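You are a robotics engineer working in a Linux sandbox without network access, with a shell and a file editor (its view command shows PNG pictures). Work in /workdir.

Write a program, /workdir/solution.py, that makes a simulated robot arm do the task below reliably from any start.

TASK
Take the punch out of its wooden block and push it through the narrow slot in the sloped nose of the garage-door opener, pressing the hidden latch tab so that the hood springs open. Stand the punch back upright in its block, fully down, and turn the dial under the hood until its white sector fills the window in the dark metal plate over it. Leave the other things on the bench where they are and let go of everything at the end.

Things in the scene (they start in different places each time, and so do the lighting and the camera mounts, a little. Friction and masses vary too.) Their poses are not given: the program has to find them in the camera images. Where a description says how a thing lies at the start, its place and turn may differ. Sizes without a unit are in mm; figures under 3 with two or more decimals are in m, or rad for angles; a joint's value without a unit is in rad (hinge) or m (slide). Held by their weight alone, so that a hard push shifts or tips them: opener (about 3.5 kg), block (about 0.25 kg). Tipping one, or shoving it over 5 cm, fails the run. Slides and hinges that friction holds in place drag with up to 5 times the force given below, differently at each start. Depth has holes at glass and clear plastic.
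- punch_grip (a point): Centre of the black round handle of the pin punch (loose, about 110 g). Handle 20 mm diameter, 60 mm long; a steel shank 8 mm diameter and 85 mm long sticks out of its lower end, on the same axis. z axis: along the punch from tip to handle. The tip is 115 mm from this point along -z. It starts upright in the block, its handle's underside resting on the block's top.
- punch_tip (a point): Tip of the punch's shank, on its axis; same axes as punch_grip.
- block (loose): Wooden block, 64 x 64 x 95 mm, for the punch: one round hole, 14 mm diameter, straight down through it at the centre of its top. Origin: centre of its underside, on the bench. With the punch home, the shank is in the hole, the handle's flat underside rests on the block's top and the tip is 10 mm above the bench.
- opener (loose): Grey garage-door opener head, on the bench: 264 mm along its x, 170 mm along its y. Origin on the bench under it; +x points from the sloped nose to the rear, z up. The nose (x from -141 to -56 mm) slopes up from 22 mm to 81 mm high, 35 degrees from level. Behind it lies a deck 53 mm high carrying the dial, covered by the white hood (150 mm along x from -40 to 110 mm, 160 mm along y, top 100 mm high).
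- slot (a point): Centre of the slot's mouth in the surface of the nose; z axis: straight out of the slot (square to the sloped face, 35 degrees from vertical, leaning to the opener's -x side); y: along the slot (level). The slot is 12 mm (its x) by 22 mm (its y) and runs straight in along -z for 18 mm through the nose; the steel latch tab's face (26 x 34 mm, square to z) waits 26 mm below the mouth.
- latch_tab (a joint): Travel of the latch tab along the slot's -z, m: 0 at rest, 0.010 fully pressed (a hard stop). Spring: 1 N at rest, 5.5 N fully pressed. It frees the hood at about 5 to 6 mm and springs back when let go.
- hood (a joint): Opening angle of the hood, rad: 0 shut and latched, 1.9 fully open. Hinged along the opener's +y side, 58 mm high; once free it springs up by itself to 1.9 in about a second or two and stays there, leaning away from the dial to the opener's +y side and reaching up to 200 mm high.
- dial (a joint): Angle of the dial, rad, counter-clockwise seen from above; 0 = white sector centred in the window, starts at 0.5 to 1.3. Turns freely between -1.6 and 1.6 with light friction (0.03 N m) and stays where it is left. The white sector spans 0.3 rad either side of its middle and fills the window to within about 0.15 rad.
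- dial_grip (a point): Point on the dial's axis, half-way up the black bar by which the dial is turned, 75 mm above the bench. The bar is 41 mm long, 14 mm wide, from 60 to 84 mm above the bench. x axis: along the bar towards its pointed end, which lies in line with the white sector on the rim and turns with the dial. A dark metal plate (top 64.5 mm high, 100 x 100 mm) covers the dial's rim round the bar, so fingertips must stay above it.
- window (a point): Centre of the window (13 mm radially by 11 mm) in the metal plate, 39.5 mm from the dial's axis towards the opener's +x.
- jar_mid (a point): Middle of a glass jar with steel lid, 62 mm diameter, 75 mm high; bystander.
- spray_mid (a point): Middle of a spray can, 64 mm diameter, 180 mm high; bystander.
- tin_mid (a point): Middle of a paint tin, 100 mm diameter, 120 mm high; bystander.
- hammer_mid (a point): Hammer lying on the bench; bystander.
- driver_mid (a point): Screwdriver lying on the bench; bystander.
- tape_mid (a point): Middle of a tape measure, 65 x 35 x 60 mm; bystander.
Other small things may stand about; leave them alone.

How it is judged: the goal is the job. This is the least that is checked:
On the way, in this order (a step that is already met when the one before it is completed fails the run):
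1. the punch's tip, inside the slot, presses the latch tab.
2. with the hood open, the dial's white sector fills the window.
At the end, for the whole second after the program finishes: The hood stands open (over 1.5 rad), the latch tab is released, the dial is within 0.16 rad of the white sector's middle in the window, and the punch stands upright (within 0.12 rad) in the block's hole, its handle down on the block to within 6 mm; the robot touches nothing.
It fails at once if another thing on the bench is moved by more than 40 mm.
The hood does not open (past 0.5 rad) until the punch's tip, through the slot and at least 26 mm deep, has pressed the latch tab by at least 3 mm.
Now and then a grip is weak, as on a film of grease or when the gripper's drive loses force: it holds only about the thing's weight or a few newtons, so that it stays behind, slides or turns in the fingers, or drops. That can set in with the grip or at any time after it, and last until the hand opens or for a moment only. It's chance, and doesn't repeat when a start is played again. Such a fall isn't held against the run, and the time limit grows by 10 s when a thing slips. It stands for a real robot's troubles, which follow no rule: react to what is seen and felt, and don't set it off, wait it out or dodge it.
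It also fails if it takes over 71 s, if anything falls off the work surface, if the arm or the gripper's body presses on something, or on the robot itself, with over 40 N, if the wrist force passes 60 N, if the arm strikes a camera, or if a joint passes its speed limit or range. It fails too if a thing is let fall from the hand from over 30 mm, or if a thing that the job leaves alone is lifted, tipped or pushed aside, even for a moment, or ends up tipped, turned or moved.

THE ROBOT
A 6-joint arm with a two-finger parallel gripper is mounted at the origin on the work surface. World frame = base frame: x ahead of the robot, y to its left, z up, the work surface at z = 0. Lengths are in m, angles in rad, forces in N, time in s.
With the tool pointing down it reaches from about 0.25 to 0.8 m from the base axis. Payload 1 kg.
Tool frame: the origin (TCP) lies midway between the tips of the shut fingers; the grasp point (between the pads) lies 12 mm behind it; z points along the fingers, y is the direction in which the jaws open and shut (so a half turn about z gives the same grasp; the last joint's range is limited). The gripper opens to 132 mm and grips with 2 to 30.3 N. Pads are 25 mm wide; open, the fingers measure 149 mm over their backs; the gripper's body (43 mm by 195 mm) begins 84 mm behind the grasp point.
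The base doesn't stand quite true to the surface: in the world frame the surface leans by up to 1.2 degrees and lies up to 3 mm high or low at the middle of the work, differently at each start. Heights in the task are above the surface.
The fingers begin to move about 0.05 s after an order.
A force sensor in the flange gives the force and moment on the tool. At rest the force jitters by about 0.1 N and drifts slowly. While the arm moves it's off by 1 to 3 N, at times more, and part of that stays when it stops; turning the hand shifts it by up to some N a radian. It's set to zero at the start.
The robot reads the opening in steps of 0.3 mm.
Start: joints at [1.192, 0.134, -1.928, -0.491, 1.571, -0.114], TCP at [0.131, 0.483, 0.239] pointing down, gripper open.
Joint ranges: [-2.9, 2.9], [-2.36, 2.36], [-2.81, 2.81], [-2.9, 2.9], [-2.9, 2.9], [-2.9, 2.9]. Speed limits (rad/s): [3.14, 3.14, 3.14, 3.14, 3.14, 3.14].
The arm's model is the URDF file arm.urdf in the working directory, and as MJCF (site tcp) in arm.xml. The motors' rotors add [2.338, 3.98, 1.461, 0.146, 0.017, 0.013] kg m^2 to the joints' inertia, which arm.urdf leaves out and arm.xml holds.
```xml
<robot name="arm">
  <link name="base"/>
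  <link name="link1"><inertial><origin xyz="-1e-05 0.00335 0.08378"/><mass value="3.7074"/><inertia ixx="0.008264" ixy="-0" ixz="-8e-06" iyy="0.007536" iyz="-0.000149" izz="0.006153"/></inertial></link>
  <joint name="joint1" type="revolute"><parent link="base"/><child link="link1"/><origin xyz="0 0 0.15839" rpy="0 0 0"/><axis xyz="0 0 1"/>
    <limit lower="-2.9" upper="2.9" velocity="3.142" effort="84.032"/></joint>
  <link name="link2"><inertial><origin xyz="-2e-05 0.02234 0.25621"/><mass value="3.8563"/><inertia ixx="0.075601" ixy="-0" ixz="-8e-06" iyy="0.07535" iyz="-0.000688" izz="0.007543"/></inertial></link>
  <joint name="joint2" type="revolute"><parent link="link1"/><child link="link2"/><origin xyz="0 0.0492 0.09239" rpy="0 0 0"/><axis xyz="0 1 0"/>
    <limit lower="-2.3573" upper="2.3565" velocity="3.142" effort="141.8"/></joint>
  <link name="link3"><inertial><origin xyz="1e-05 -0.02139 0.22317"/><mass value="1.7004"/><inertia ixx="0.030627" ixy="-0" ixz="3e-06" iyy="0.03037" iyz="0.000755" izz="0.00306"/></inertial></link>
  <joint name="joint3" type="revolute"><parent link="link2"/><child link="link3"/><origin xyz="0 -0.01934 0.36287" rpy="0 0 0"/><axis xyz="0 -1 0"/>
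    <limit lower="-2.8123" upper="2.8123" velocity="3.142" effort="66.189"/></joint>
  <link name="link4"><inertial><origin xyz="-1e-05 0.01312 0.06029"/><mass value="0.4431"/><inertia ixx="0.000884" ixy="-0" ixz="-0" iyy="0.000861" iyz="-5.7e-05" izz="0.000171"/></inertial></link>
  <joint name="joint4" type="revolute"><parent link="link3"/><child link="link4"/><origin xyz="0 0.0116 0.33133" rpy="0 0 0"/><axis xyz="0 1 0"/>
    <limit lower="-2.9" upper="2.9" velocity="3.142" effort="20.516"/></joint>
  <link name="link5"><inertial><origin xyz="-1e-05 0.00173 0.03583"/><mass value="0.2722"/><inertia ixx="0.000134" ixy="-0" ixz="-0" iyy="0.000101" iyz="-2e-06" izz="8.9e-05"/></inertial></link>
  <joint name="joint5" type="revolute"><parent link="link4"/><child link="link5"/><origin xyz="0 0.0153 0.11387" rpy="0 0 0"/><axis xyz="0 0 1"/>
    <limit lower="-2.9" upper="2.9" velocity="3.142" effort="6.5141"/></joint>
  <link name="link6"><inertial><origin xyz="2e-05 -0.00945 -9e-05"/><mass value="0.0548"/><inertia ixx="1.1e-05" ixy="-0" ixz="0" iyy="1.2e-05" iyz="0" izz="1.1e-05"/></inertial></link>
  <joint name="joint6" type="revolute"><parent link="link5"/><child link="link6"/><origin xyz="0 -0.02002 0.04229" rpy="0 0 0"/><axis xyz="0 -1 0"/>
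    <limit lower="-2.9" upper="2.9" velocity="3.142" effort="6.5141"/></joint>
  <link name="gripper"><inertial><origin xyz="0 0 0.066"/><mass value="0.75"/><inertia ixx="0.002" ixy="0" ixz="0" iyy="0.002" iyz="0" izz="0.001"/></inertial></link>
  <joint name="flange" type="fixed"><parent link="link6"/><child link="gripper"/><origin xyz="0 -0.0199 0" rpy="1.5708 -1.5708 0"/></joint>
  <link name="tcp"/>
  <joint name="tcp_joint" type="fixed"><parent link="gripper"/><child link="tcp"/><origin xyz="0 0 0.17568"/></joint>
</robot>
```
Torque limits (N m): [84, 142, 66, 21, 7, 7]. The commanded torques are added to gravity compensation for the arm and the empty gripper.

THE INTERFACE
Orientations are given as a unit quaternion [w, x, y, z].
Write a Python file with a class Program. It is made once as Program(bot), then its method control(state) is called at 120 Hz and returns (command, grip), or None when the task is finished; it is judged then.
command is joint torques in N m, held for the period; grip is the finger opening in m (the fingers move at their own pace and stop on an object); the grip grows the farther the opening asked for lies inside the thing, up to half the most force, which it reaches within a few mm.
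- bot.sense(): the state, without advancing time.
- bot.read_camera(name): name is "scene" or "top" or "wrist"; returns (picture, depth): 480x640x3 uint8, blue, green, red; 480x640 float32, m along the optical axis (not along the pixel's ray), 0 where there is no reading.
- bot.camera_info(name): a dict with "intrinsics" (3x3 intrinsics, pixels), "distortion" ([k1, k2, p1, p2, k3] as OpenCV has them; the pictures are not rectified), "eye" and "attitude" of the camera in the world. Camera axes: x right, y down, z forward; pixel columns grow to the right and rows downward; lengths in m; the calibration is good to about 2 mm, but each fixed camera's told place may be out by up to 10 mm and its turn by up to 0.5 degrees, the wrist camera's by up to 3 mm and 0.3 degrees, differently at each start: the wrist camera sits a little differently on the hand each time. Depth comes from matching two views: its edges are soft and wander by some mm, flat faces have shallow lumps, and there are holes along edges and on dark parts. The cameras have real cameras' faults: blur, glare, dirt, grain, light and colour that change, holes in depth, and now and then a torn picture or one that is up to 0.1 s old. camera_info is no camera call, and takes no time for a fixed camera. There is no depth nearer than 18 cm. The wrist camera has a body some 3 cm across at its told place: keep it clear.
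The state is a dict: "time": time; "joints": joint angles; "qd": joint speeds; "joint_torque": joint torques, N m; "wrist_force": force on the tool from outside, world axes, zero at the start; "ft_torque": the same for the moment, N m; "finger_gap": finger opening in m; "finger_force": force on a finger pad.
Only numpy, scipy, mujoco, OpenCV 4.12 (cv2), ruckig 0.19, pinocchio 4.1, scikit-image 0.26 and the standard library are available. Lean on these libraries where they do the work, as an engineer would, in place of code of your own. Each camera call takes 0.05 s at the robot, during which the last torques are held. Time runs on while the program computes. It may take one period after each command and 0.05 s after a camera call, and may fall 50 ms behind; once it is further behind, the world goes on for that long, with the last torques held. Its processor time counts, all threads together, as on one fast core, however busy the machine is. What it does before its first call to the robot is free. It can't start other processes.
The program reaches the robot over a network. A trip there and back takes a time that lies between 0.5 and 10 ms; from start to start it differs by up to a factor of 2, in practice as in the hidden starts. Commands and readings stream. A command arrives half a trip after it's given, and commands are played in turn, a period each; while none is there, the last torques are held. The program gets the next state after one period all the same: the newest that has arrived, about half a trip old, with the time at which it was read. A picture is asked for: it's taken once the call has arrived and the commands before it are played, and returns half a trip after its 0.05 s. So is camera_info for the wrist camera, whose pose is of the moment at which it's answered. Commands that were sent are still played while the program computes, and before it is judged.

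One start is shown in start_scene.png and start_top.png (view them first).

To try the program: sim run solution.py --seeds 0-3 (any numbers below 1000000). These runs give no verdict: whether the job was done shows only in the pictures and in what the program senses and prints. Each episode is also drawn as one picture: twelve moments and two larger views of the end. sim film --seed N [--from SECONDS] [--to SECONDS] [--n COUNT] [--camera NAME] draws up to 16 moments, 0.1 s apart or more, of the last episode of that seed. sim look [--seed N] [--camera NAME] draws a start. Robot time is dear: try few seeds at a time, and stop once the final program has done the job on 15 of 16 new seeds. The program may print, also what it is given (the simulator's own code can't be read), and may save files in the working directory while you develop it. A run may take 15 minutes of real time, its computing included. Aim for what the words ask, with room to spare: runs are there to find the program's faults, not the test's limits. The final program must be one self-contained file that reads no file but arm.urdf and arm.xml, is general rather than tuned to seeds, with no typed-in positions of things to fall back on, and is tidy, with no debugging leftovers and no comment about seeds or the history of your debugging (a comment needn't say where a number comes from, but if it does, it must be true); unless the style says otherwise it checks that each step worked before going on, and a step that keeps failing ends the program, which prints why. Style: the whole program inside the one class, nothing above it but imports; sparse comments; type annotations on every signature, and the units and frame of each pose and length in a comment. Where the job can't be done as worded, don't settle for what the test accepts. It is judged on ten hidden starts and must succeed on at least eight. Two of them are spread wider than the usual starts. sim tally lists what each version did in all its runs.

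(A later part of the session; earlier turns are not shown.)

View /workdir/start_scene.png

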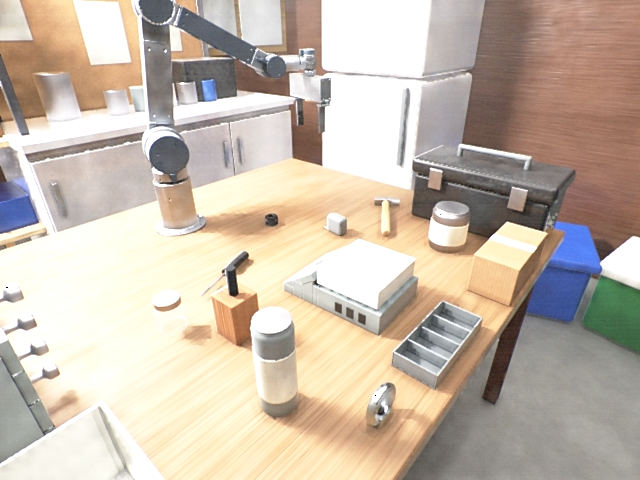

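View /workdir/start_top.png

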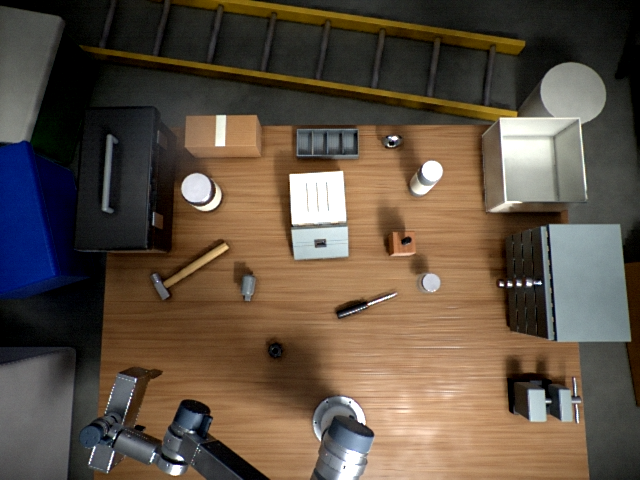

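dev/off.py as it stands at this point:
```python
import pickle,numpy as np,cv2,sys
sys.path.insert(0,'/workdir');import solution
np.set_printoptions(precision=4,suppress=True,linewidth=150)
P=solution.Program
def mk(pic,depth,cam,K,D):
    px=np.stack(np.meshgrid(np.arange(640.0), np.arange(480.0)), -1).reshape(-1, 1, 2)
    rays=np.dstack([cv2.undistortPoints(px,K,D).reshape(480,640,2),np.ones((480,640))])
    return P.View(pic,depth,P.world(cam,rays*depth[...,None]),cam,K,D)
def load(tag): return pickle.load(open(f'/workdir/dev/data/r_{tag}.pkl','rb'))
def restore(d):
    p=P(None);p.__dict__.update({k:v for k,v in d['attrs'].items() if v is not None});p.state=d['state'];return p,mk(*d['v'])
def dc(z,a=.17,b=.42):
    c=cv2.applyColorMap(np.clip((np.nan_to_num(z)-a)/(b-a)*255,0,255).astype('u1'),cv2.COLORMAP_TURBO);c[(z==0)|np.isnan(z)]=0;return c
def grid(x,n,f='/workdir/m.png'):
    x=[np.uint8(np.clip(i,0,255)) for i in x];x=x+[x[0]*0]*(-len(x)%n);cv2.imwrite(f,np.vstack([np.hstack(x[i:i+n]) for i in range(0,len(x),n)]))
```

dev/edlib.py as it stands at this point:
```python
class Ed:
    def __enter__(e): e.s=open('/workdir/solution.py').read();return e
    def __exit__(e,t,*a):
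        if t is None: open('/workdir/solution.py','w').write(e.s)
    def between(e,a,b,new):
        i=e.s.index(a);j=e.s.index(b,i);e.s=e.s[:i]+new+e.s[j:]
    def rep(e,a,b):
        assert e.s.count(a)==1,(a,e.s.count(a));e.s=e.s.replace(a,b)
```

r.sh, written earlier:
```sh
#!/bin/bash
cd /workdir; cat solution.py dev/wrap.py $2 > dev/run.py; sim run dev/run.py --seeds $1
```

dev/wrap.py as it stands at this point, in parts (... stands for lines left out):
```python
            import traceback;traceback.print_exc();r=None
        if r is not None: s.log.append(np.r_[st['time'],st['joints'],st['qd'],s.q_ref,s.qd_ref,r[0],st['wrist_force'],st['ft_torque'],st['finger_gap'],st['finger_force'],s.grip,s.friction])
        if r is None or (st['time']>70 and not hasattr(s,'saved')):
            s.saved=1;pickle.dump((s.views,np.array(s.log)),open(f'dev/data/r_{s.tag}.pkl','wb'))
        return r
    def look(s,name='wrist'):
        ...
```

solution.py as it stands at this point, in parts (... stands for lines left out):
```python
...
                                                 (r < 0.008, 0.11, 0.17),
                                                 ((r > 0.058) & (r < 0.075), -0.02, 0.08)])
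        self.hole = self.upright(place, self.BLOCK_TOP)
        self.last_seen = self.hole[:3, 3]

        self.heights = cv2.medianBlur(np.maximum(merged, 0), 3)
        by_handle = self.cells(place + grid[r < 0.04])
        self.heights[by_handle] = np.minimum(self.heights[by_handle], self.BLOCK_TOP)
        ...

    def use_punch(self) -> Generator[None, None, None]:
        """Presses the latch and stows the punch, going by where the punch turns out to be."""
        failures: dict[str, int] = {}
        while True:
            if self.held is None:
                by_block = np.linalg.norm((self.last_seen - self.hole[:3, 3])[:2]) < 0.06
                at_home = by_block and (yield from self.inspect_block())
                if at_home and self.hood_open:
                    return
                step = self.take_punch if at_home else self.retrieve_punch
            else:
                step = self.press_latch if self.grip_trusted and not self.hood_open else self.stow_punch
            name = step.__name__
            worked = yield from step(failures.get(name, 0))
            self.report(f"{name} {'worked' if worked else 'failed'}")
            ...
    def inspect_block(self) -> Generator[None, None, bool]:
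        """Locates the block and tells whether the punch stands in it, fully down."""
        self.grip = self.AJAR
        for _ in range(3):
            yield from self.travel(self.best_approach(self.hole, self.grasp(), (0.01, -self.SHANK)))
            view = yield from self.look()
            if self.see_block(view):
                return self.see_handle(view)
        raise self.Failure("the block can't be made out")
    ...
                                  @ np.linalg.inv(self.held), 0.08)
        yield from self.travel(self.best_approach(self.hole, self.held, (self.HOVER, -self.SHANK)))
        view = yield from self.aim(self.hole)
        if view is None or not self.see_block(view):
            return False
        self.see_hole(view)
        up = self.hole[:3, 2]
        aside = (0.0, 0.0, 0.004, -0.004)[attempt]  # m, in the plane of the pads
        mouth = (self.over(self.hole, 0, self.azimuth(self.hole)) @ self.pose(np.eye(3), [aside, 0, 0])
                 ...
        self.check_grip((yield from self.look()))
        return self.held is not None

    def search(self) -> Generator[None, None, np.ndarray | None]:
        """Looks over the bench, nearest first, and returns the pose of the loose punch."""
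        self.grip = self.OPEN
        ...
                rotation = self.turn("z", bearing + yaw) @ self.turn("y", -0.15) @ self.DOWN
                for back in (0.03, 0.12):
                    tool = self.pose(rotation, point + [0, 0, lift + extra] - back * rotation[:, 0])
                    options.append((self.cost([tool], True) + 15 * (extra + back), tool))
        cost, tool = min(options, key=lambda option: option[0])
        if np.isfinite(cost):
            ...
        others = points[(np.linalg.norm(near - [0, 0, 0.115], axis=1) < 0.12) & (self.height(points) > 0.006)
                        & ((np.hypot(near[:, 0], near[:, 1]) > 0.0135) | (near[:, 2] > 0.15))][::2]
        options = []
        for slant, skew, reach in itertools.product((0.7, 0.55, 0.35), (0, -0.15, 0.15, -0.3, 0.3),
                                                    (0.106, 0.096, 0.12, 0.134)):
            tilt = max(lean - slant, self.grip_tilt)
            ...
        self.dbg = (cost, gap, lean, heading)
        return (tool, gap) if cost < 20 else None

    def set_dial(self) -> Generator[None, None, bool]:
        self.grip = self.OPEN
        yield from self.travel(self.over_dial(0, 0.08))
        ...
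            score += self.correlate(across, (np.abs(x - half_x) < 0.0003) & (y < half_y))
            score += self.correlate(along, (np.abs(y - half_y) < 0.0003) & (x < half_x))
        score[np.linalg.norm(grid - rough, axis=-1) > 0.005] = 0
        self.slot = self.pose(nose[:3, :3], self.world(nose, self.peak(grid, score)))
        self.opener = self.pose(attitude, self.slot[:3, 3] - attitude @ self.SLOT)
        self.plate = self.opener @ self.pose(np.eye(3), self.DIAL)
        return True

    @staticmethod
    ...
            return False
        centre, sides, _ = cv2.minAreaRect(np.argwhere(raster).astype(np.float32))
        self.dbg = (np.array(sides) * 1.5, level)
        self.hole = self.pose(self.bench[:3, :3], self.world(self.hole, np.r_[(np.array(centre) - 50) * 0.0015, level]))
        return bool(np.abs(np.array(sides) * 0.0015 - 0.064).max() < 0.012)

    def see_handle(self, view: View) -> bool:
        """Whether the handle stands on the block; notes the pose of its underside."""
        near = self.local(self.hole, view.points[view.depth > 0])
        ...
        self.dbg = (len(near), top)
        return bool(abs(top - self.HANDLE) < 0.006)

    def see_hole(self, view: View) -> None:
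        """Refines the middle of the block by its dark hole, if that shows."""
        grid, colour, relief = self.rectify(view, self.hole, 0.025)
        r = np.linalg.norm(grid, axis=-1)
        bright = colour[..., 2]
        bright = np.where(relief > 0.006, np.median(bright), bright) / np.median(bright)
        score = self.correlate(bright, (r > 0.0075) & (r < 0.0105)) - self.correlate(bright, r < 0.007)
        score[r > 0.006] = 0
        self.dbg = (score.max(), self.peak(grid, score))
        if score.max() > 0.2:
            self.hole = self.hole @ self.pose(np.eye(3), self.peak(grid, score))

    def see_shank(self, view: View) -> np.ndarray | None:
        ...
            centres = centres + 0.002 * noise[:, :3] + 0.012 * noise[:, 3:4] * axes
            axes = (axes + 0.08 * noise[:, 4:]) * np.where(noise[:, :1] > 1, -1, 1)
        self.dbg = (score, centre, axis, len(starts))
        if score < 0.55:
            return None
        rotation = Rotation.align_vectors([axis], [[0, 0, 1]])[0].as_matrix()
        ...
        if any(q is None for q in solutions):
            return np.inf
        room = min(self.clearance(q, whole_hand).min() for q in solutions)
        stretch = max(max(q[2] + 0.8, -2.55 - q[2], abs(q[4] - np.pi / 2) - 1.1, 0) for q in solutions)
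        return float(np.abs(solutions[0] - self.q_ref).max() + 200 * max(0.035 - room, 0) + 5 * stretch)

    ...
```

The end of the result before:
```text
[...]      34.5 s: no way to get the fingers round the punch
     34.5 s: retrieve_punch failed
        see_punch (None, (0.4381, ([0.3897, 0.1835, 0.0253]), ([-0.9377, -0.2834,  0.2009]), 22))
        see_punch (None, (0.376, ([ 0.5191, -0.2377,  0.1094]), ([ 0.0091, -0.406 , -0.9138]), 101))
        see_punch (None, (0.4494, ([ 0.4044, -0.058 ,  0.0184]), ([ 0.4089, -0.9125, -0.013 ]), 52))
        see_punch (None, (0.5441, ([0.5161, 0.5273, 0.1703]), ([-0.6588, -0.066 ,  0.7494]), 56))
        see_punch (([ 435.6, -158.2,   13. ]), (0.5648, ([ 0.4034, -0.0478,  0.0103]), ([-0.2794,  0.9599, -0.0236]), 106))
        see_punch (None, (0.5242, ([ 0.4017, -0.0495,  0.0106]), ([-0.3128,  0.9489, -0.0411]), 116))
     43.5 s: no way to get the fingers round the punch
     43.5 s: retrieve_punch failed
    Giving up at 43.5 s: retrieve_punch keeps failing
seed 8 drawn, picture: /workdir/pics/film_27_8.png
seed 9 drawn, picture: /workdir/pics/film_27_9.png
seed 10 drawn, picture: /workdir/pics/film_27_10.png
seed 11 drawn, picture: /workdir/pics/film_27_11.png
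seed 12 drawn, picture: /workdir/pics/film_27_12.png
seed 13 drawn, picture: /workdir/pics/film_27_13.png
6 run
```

```bash
cd /workdir; grep -A40 "TAG 40645" dev/out_f.txt | grep -A8 "27.3 s"; cat > dev/o10.py <<'E'
from off import *
V,L=load(sys.argv[1]);ims=[]
for d in V[int(sys.argv[2]):][:6]:
    print(d['who'],d['state']['time'],d['state']['joints']);ims+=[d['v'][0],dc(d['v'][1],.17,.5)]
grid(ims,4)
E
python dev/o10.py 40645 7; sim film --seed 13 --from 7 --to 9.5 --n 12 --camera top
```

View /workdir/m.png

View /workdir/pics/film_27_13.png

```text
     27.3 s: retrieve_punch worked
        see_shank (None, None)
        see_block (False, (([33.9567, 74.0874]), -0.0003))
     30.8 s: stow_punch failed
        see_shank (None, None)
        see_block (False, None)
     31.9 s: stow_punch failed
        see_shank (None, None)
        see_block (False, None)
aim 15.925 [-0.2703  0.4393 -1.5124 -0.1453  1.1833 -1.0086]
inspect_block 17.3 [-0.2718  0.4552 -1.5509 -0.2008  1.1832 -1.0086]
look_down 18.65 [-0.5034  0.2246 -1.7433 -0.4206  1.7166 -1.4062]
look_down 19.8167 [-0.7738  0.33   -1.991  -0.7727  1.7166 -1.4192]
retrieve_punch 27.2667 [-0.4959  0.5721 -2.0206 -1.0574  1.2113  1.4442]
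aim 30.7667 [-0.7538  0.4572 -1.7717 -0.1185  2.7084  0.9945]
picture: /workdir/pics/part_2_13.png
```

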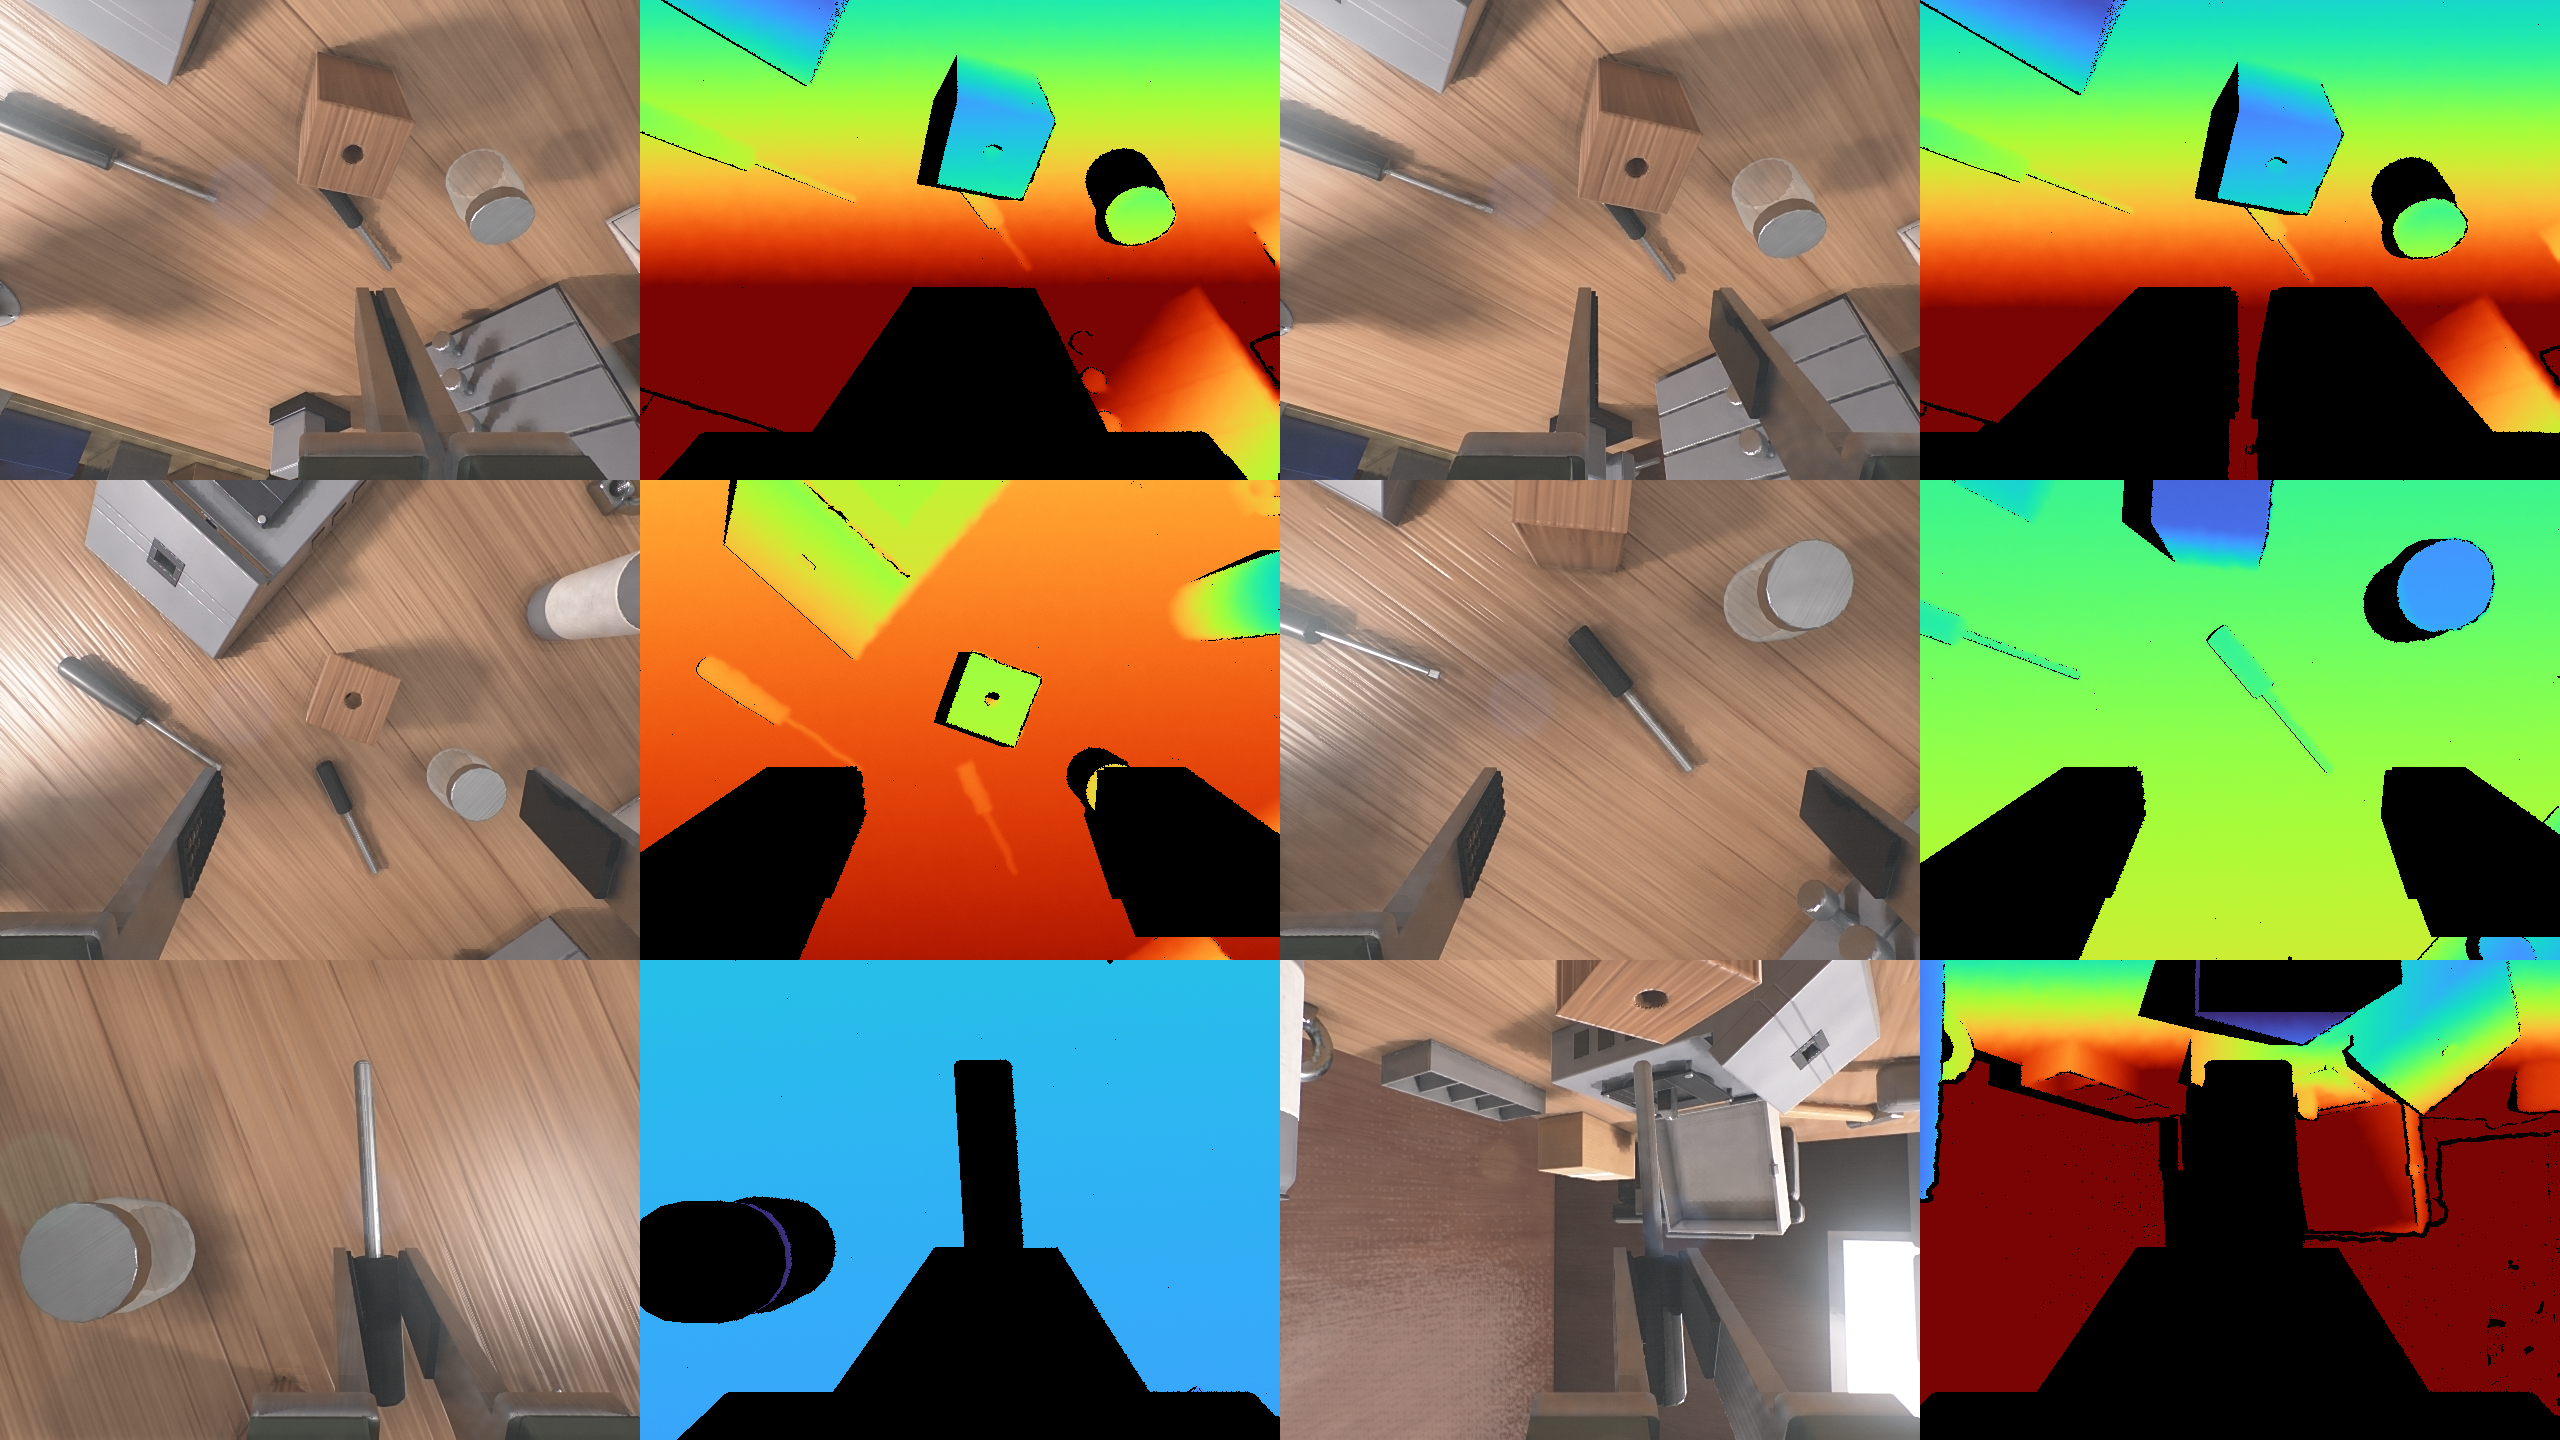

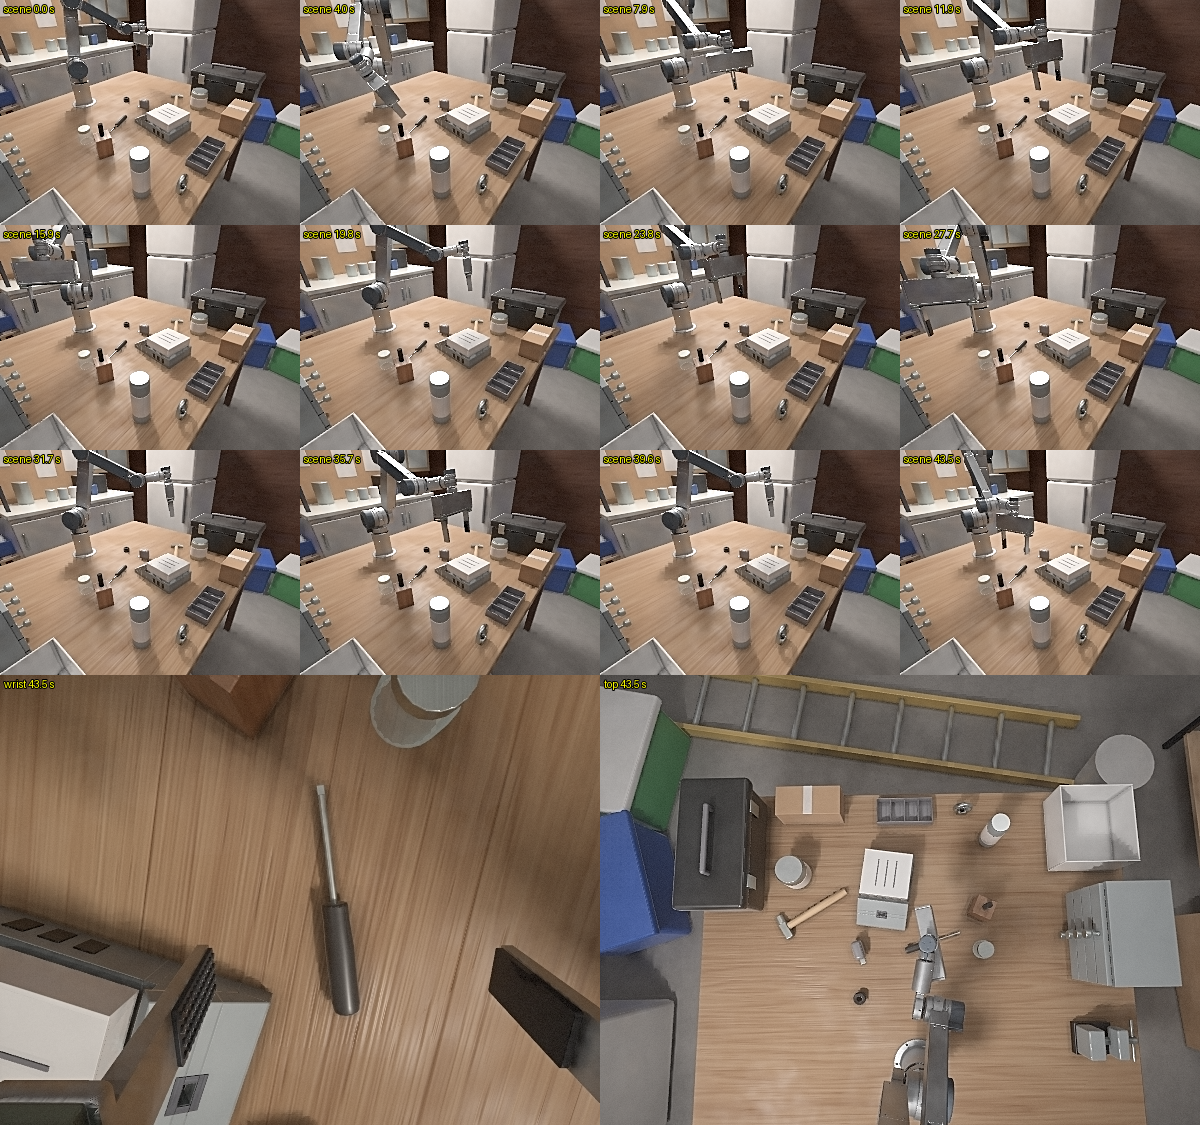

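```bash
cd /workdir/dev; python - <<'E'
from edlib import *
with Ed() as e:
    e.rep('''                by_block = np.linalg.norm((self.last_seen - self.hole[:3, 3])[:2]) < 0.06
                at_home = by_block and (yield from self.inspect_block())
''','''                at_home = step != self.lay_punch and (yield from self.inspect_block())
''')
    e.rep("        failures: dict[str, int] = {}\n","        failures: dict[str, int] = {}\n        step = None\n")
    e.rep('''            else:
                step = self.press_latch if''','''            elif self.held[2, 2] > -np.cos(self.FLATTEST):
                step = self.lay_punch
            else:
                step = self.press_latch if''')
    e.rep("    HOVER =","    FLATTEST = 1.02  # rad, of the punch against the fingers; beyond it the shank is too near for depth\n    HOVER =")
    e.rep("        self.last_seen = self.hole[:3, 3]\n\n","\n")
    e.rep('''        if view is None or not self.see_block(view):
            return False
        self.see_hole(view)
''','''        if view is None:
            return False
        outlined = self.see_block(view)
        if not self.see_hole(view, 0.006 if outlined else 0.014) and not outlined:
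            return False
''')
    e.rep('''    def see_hole(self, view: View) -> None:
        """Refines the middle of the block by its dark hole, if that shows."""
        grid, colour, relief = self.rectify(view, self.hole, 0.025)''','''    def see_hole(self, view: View, within: float) -> bool:
        """Refines the middle of the block by its dark hole, if that shows `within` m of it."""
        grid, colour, relief = self.rectify(view, self.hole, 0.025)''')
    e.rep("score[r > 0.006] = 0","score[r > within] = 0")
    e.rep("""self.peak(grid, score))

    def see_shank""","""self.peak(grid, score))
        return bool(score.max() > 0.2)

    def see_shank""")
    e.between("        self.hole = self.pose(self.bench[:3, :3], self.world(self.hole, np.r_[(np","    def see_handle",'''        whole = bool(np.abs(np.array(sides) * 0.0015 - 0.064).max() < 0.009)
        shift = np.r_[whole * (np.array(centre) - 50) * 0.0015, level]
        self.hole = self.pose(self.bench[:3, :3], self.world(self.hole, shift))
        return whole

''')
    e.rep('''        for _ in range(3):
            yield from self.travel(self.best_approach(self.hole, self.grasp(), (0.01, -self.SHANK)))
            view = yield from self.look()
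''','''        for lift in (0.012, 0.04, 0.08):  # m
            yield from self.travel(self.best_approach(self.hole, self.grasp(), (lift, -self.SHANK)))
            view = yield from self.look()
''')
    e.rep("if score < 0.55:","if score < 0.63:")
    e.rep("    def search(",'''    def lay_punch(self, attempt: int) -> Generator[None, None, bool]:
        """Lays a punch that had to be picked up too flat on clear bench, where it can be gripped better."""
        free = ndimage.distance_transform_edt(self.heights < 0.012) * self.CELL  # m
        options = []
        for r, bearing, side in itertools.product((0.3, 0.36, 0.44, 0.54), np.arange(-1.05, 1.1, 0.15), (-1, 1)):
            handle = self.upright(r * np.array([np.cos(bearing), np.sin(bearing)]), 0.01, bearing + side * np.pi / 2)
            punch = handle @ self.pose(self.turn("y", -np.pi / 2), [self.SHANK + self.HANDLE / 2, 0, 0])
            tool = punch @ np.linalg.inv(self.held)
            room = free[self.cells(np.array([handle[:3, 3], punch[:3, 3]]))].min()
            options.append((self.cost([tool]) + 100 * max(0.13 - room, 0), tool))
        cost, tool = min(options, key=lambda option: option[0])
        if cost > 12:
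            raise self.Failure("there is no clear bench to lay the punch on")
        yield from self.travel(self.shifted(tool, [0, 0, 0.05]))
        if not (yield from self.slide(self.shifted(tool, [0, 0, 0.01]), 0.06, 5)):
            yield from self.slide(self.shifted(tool, [0, 0, -0.006]), 0.014, 4)
        self.grip, self.held = self.AJAR, None
        yield from self.wait(0.4)
        yield from self.slide(self.shifted(tool, [0, 0, 0.06]), 0.12)
        return True

    def search(''')
    e.between("        for slant, skew, reach in","    def set_dial",'''        for slant, skew, reach, inset in itertools.product((0.7, 0.6, 0.3, 0.0), (0, -0.15, 0.15, -0.3, 0.3),
                                                           (0.106, 0.096, 0.12, 0.134), (0.014, 0.004)):
            tilt = max(lean - slant, self.grip_tilt)
            rotation = self.bench[:3, :3] @ self.turn("z", heading + skew) @ self.turn("y", tilt - lean) @ self.DOWN
            centre = self.world(punch, np.array([0, 0, reach]))
            room = max(self.height(centre), 0.01) - 0.0125 * abs(np.sin(tilt - lean))  # m, under the pads' corner
            tool = self.pose(rotation, centre + min(room / np.cos(tilt - lean), inset) * rotation[:, 2])
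            cost = self.cost([self.shifted(tool, -0.06 * rotation[:, 2]), tool])
            cost += (6 * (tilt > self.FLATTEST) + 3 * tilt + 10 * abs(skew)
                     + 50 * abs(reach - 0.106) - 100 * inset)
            x, y, z = self.local(tool, others).T
            y = y[(np.abs(x) < 0.015) & (z < 0.002)]
            for gap, side in ((0.04, 0.0), (0.032, 0.0), (0.032, 0.004), (0.032, -0.004)):
                in_the_way = np.sum(np.abs(y - side) < gap / 2 + 0.011)
                if in_the_way < 25 and np.isfinite(cost):
                    options.append((cost + 0.3 * in_the_way + 100 * (0.04 - gap + abs(side)),
                                    self.shifted(tool, (side - self.camera_shift[1]) * rotation[:, 1]), gap))
        self.dbg = (min(o[0] for o in options) if options else None, lean, heading)
        return min(options, key=lambda option: option[0])[1:] if options else None

''')
    e.rep("        stretch = max(","        if room < -0.008:\n            return np.inf\n        stretch = max(")
    e.rep("self.cost([tool], True) + 15 * (extra + back)","self.cost([tool], True) + 15 * (extra + back)")
E
cd ..; sed -i 's/pickle.dump((s.views,/pickle.dump((s.views[:24],/' dev/wrap.py
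(cat dev/f_drop.py; echo "FAULTS={38116:('press_latch',0.8,.25,0.023),40645:('stow_punch',1.0,.5,.023),38607:('stow_punch',.6,.25,.023),37194:('turn_dial',3.2,1.5,.03),36261:('stow_punch',2.0,.25,.023),41111:('press_latch',1.2,.25,.023)}") > dev/f.py; dev/r.sh 8-13 dev/f.py > dev/out_f.txt;  grep -v "see_hood\|see_dial\|see_block\|see_hole\|see_slot\|see_handle" dev/out_f.txt
```

```text
seed 8: stopped at 50.31 s: the program stopped with an error, or used up its computing time (50.31 s, 1.44 s of it while the program computed)
  peaks (forces smoothed over 0.04 s; joint_speed as a share of its limit): {'wrist_N': 5.72, 'joint_speed': 0.65}
  printed:
    Traceback (most recent call last):
      File "/workdir/dev/run.py", line 1030, in control
        r=Wrapped.control(s,st)
      File "/workdir/dev/run.py", line 1006, in control
        s.saved=1;pickle.dump((s.views[:24],np.array(s.log)),open(f'dev/data/r_{s.tag}.pkl','wb'))
                  ~~~~~~~~~~~^^^^^^^^^^^^^^^^^^^^^^^^^^^^^^^^^^^^^^^^^^^^^^^^^^^^^^^^^^^^^^^^^^^^^
    OSError: [Errno 27] File too large
    TAG 38116
        see_shank (([49.8, -3.4, 88.4]), (968.0, 0.039, 0.1175, 0.4402))
      7.1 s: take_punch worked
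    FAULT press_latch 0.8 0.25 0.023 7.9333
        see_shank (None, None)
      9.5 s: the punch has slipped out of the fingers
      9.5 s: press_latch failed
        see_punch (([270.7,  68.5,   9. ]), (0.8407, ([ 0.3489, -0.0158,  0.0108]), ([ 0.68  , -0.733 ,  0.0154]), 142))
        see_punch (([271. ,  68.5,   8.9]), (0.8871, ([ 0.3492, -0.0158,  0.0107]), ([ 0.68  , -0.7331,  0.0162]), 203))
        plan_pickup ((([367.1, -24. ,   8.7]), 0.032), (7.7844, 1.5522, 2.3185))
        see_shank (None, None)
     21.1 s: retrieve_punch worked
        see_shank (None, None)
     27.1 s: the tip went 85 mm into the block
     28.2 s: stow_punch worked
        see_punch (None, None)
        see_punch (([ 246.1, -506.7,   11. ]), (0.9487, ([ 0.3568, -0.4754,  0.0115]), ([0.9624, 0.2716, 0.0041]), 125))
        see_punch (([ 246.7, -505.9,   11.9]), (0.8379, ([ 0.3585, -0.4791,  0.0115]), ([ 0.9724,  0.2332, -0.004 ]), 69))
        plan_pickup (None, (None, 1.5661, -2.9062))
     34.3 s: no way to get the fingers round the punch
     34.3 s: retrieve_punch failed
        see_punch (([ 244.1, -505.3,   10.9]), (0.9148, ([ 0.3562, -0.4794,  0.0114]), ([0.9743, 0.2254, 0.0039]), 96))
        see_punch (([ 244.7, -506.3,   11.3]), (0.7565, ([ 0.3565, -0.4792,  0.011 ]), ([ 0.9717,  0.2363, -0.0023]), 52))
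        plan_pickup (None, (None, 1.5644, -2.903))
     39.6 s: no way to get the fingers round the punch
     39.6 s: retrieve_punch failed
        see_punch (([ 242.9, -506.1,   10.9]), (0.7662, ([ 0.3548, -0.4797,  0.0112]), ([0.9732, 0.2297, 0.0026]), 75))
        see_punch (([ 246.7, -507.8,   11.8]), (0.7764, ([ 0.358 , -0.4787,  0.0115]), ([ 0.9673,  0.2537, -0.0028]), 61))
        plan_pickup (None, (None, 1.5649, -2.8851))
     45.0 s: no way to get the fingers round the punch
     45.0 s: retrieve_punch failed
        see_punch (([ 243. , -506.8,   10.4]), (0.8903, ([ 0.3545, -0.4788,  0.0112]), ([0.9699, 0.2434, 0.007 ]), 100))
        see_punch (([ 243.4, -505.8,   11.4]), (0.7816, ([ 0.3559, -0.4819,  0.0112]), ([ 0.9782,  0.2074, -0.0016]), 62))
        plan_pickup (None, (None, 1.5638, -2.9326))
     50.3 s: no way to get the fingers round the punch
     50.3 s: retrieve_punch failed
    Giving up at 50.3 s: retrieve_punch keeps failing
seed 9: stopped at 70.01 s: the program stopped with an error, or used up its computing time (70.01 s, 1.2 s of it while the program computed)
  peaks (forces smoothed over 0.04 s; joint_speed as a share of its limit): {'wrist_N': 9.65, 'joint_speed': 0.65}
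  printed:
    Traceback (most recent call last):
      File "/workdir/dev/run.py", line 1030, in control
        r=Wrapped.control(s,st)
      File "/workdir/dev/run.py", line 1006, in control
        s.saved=1;pickle.dump((s.views[:24],np.array(s.log)),open(f'dev/data/r_{s.tag}.pkl','wb'))
                  ~~~~~~~~~~~^^^^^^^^^^^^^^^^^^^^^^^^^^^^^^^^^^^^^^^^^^^^^^^^^^^^^^^^^^^^^^^^^^^^^
    OSError: [Errno 27] File too large
    TAG 40645
        see_shank (([47.6, -1.3, 87.7]), (1064.0, 0.0367, 0.1159, 0.4395))
      7.3 s: take_punch worked
        see_shank (([48.1, -1.2, 88.7]), (1052.0, 0.0372, 0.117, 0.4419))
     12.3 s: the tip went 37 mm into the slot
        see_shank (([48.4, -1.3, 89.6]), (1007.0, 0.0368, 0.1179, 0.4377))
     13.4 s: press_latch worked
    FAULT stow_punch 1.0 0.5 0.023 14.45
        see_shank (None, None)
     15.9 s: the punch has slipped out of the fingers
     15.9 s: stow_punch failed
        see_punch (([ 454.9, -368.5,   12.3]), (0.936, ([ 0.4743, -0.2551,  0.0124]), ([0.1682, 0.9858, 0.0015]), 104))
        see_punch (([ 454.1, -369.2,   13.3]), (0.959, ([ 0.4725, -0.2557,  0.0134]), ([0.1593, 0.9872, 0.0011]), 133))
        plan_pickup ((([ 469.7, -264.4,    9.4]), 0.04), (14.8783, 1.5605, -1.7308))
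        see_shank (None, None)
     26.8 s: retrieve_punch worked
     30.3 s: lay_punch worked
        see_punch (([ 296.1, -346.3,   15.5]), (0.9458, ([ 0.3611, -0.2515,  0.0144]), ([ 0.565 ,  0.825 , -0.0092]), 104))
        see_punch (None, None)
     33.0 s: no way to get the fingers round the punch
     33.0 s: retrieve_punch failed
        see_punch (([ 295.5, -347.1,   15.9]), (0.9481, ([ 0.3605, -0.2522,  0.0139]), ([ 0.5647,  0.8251, -0.0173]), 110))
        see_punch (None, None)
     37.0 s: no way to get the fingers round the punch
     37.0 s: retrieve_punch failed
        see_punch (([ 296.1, -346. ,   15.4]), (0.9546, ([ 0.3605, -0.2507,  0.0145]), ([ 0.5597,  0.8287, -0.0078]), 111))
        see_punch (None, None)
     41.0 s: no way to get the fingers round the punch
     41.0 s: retrieve_punch failed
        see_punch (([ 296.2, -346.9,   15.8]), (0.9557, ([ 0.3601, -0.2513,  0.0142]), ([ 0.5557,  0.8313, -0.0142]), 110))
        see_punch (([ 295.3, -349.2,   15.2]), (0.9575, ([ 0.3602, -0.2542,  0.0144]), ([ 0.564 ,  0.8257, -0.0068]), 104))
        plan_pickup ((([ 347.1, -270.9,   11.4]), 0.04), (2.5675, 1.5653, -2.1702))
        see_shank (([76.2, -1.7, 47.8]), (969.0, 0.0499, 0.0997, 0.9855))
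     49.6 s: retrieve_punch worked
        see_shank (([75.8, -1.7, 47.6]), (977.0, 0.0505, 0.0992, 0.9898))
     55.5 s: the tip went 79 mm into the block
     56.5 s: stow_punch worked
seed 10: ran (60.6 s, 1.23 s of it while the program computed)
  peaks (forces smoothed over 0.04 s; joint_speed as a share of its limit): {'wrist_N': 16.96, 'joint_speed': 0.65}
  printed:
    TAG 38607
        see_shank (([49.2, -4.5, 88.3]), (1031.0, 0.038, 0.1171, 0.4396))
      7.1 s: take_punch worked
        see_shank (([49.1, -4.4, 88.8]), (1066.0, 0.0378, 0.1175, 0.4313))
     12.2 s: the tip went 37 mm into the slot
        see_shank (([48.3, -4.4, 87. ]), (1065.0, 0.0379, 0.1156, 0.4347))
     13.3 s: press_latch worked
    FAULT stow_punch 0.6 0.25 0.023 13.8917
        see_shank (None, None)
     15.7 s: the punch has slipped out of the fingers
     15.7 s: stow_punch failed
        see_punch (None, (0.5255, ([0.8358, 0.119 , 0.0185]), ([-0.0275,  0.9973, -0.0683]), 10))
        see_punch (None, (0.5006, ([0.8372, 0.1267, 0.023 ]), ([ 0.0137,  0.9999, -0.0004]), 10))
        see_punch (([442.9,  50.4,   7.9]), (0.9474, ([0.329 , 0.066 , 0.0104]), ([-0.9906,  0.1353,  0.0219]), 124))
        see_punch (([442. ,  50.9,   9.1]), (0.9677, ([0.3281, 0.0668, 0.0122]), ([-0.99  ,  0.1384,  0.0268]), 136))
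        plan_pickup ((([336.2,  61.2,   0.9]), 0.04), (10.5765, 1.5589, -0.1391))
        see_shank (None, None)
     27.2 s: retrieve_punch worked
     32.1 s: lay_punch worked
        see_punch (([ 234.1, -296. ,    8.4]), (0.9334, ([ 0.2985, -0.2007,  0.0101]), ([0.56  , 0.8284, 0.0152]), 131))
        see_punch (([ 235.8, -294.1,    9.6]), (0.9593, ([ 0.299 , -0.1981,  0.01  ]), ([0.5501, 0.8351, 0.0037]), 132))
        plan_pickup ((([ 288.9, -205.2,    7. ]), 0.04), (1.9383, 1.5678, -2.1533))
        see_shank (([83.9, -5.1, 72.9]), (1491.0, 0.0385, 0.1229, 0.8729))
     39.6 s: retrieve_punch worked
        see_shank (([82.7, -5.1, 71.4]), (1617.0, 0.0387, 0.1207, 0.8753))
     45.5 s: the tip went 83 mm into the block
     46.6 s: stow_punch worked
     59.2 s: done
seed 11: ran (30.02 s, 0.71 s of it while the program computed)
  peaks (forces smoothed over 0.04 s; joint_speed as a share of its limit): {'wrist_N': 10.32, 'joint_speed': 0.61}
  printed:
    TAG 37194
        see_shank (([47.7, -1.4, 86.6]), (1055.0, 0.0374, 0.115, 0.4333))
      6.8 s: take_punch worked
        see_shank (([47.4, -1.3, 86.4]), (1083.0, 0.0378, 0.1146, 0.4308))
     11.7 s: the tip went 34 mm into the slot
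        see_shank (([47.7, -1.3, 87.1]), (1091.0, 0.0371, 0.1154, 0.428))
     12.8 s: press_latch worked
        see_shank (([48.2, -1.4, 87.5]), (1084.0, 0.0372, 0.1159, 0.4326))
     17.9 s: the tip went 84 mm into the block
     19.0 s: stow_punch worked
    FAULT turn_dial 3.2 1.5 0.03 25.616699999999998
     28.7 s: done
seed 12: ran (29.17 s, 0.62 s of it while the program computed)
  peaks (forces smoothed over 0.04 s; joint_speed as a share of its limit): {'wrist_N': 9.92, 'joint_speed': 0.64}
  printed:
    TAG 36261
        see_shank (([48.1, -2.8, 87.3]), (993.0, 0.0363, 0.1158, 0.4392))
      6.9 s: take_punch worked
        see_shank (([47.9, -2.6, 87.6]), (1005.0, 0.0368, 0.1159, 0.4338))
     11.9 s: the tip went 35 mm into the slot
        see_shank (([48.2, -2.7, 87.3]), (1010.0, 0.0366, 0.1158, 0.4388))
     13.0 s: press_latch worked
    FAULT stow_punch 2.0 0.25 0.023 15.0167
        see_shank (([ 66.2,  -0.7, 110.4]), (874.0, 0.0829, 0.1444, 0.4464))
     15.5 s: the punch has slipped out of the fingers
     15.5 s: stow_punch failed
     27.8 s: done
seed 13: stopped at 71.00 s: out of time (71.0 s, 1.15 s of it while the program computed)
  peaks (forces smoothed over 0.04 s; joint_speed as a share of its limit): {'wrist_N': 6.86, 'joint_speed': 0.64}
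  printed:
    TAG 41111
        see_shank (([47.9, -0.8, 86.4]), (1018.0, 0.037, 0.1149, 0.4445))
      6.8 s: take_punch worked
    FAULT press_latch 1.2 0.25 0.023 8.049999999999999
        see_shank (None, None)
      9.2 s: the punch has slipped out of the fingers
      9.2 s: press_latch failed
        see_punch (([374.4, 127.1,  11.6]), (0.8843, ([0.2733, 0.1817, 0.0156]), ([-0.8793,  0.4751,  0.0346]), 133))
        see_punch (([373.9, 131. ,  13.9]), (0.9398, ([0.2715, 0.1834, 0.0153]), ([-0.8902,  0.4554,  0.0125]), 155))
        plan_pickup ((([280.7, 177.4,  12.8]), 0.04), (5.1837, 1.5683, -0.4729))
        see_shank (([67.1, -6. , 54.2]), (636.0, 0.0414, 0.098, 0.8598))
     19.0 s: retrieve_punch worked
        see_shank (([134.1,   1.1,  69.5]), (775.0, 0.123, 0.1573, 1.0157))
        see_shank (([67.4, -6.1, 53.4]), (626.0, 0.042, 0.0978, 0.8702))
        see_shank (([135.2,   0.9,  68.4]), (772.0, 0.1222, 0.1573, 1.0052))
     27.0 s: the tip went 52 mm into the block
     27.8 s: stow_punch worked
        see_punch (([465.8, -74.2,   9.2]), (0.925, ([ 0.4414, -0.1866,  0.012 ]), ([-0.212 , -0.977 ,  0.0239]), 124))
        see_punch (([466.6, -74.3,  11. ]), (0.956, ([ 0.4414, -0.1865,  0.0122]), ([-0.2196, -0.9755,  0.01  ]), 113))
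        plan_pickup ((([ 446.3, -167.9,    8. ]), 0.04), (26.6633, 1.5604, 1.3492))
        see_shank (None, None)
     41.0 s: retrieve_punch worked
     46.0 s: lay_punch worked
        see_punch (([184.1, 425.9,  17.2]), (0.939, ([0.2701, 0.3496, 0.0162]), ([ 0.7478, -0.6639, -0.0083]), 123))
        see_punch (([184.2, 425.3,  17.5]), (0.9622, ([0.2703, 0.3491, 0.0167]), ([ 0.7487, -0.6628, -0.0076]), 129))
        plan_pickup ((([262. , 357.5,  13.5]), 0.04), (1.8507, 1.5693, 2.417))
        see_shank (([78.7, -1.3, 61.9]), (1408.0, 0.0424, 0.1116, 0.8817))
     53.4 s: retrieve_punch worked
        see_shank (([77.8, -1.4, 61.1]), (1388.0, 0.0421, 0.1105, 0.881))
     59.5 s: the tip went 83 mm into the block
     60.5 s: stow_punch worked
        see_shank (([48.4, -0.8, 85. ]), (1073.0, 0.0369, 0.1138, 0.4564))
     64.8 s: take_punch worked
seed 8 drawn, picture: /workdir/pics/film_33_8.png
seed 9 drawn, picture: /workdir/pics/film_33_9.png
seed 10 drawn, picture: /workdir/pics/film_33_10.png
seed 11 drawn, picture: /workdir/pics/film_33_11.png
seed 12 drawn, picture: /workdir/pics/film_33_12.png
seed 13 drawn, picture: /workdir/pics/film_33_13.png
6 run
```

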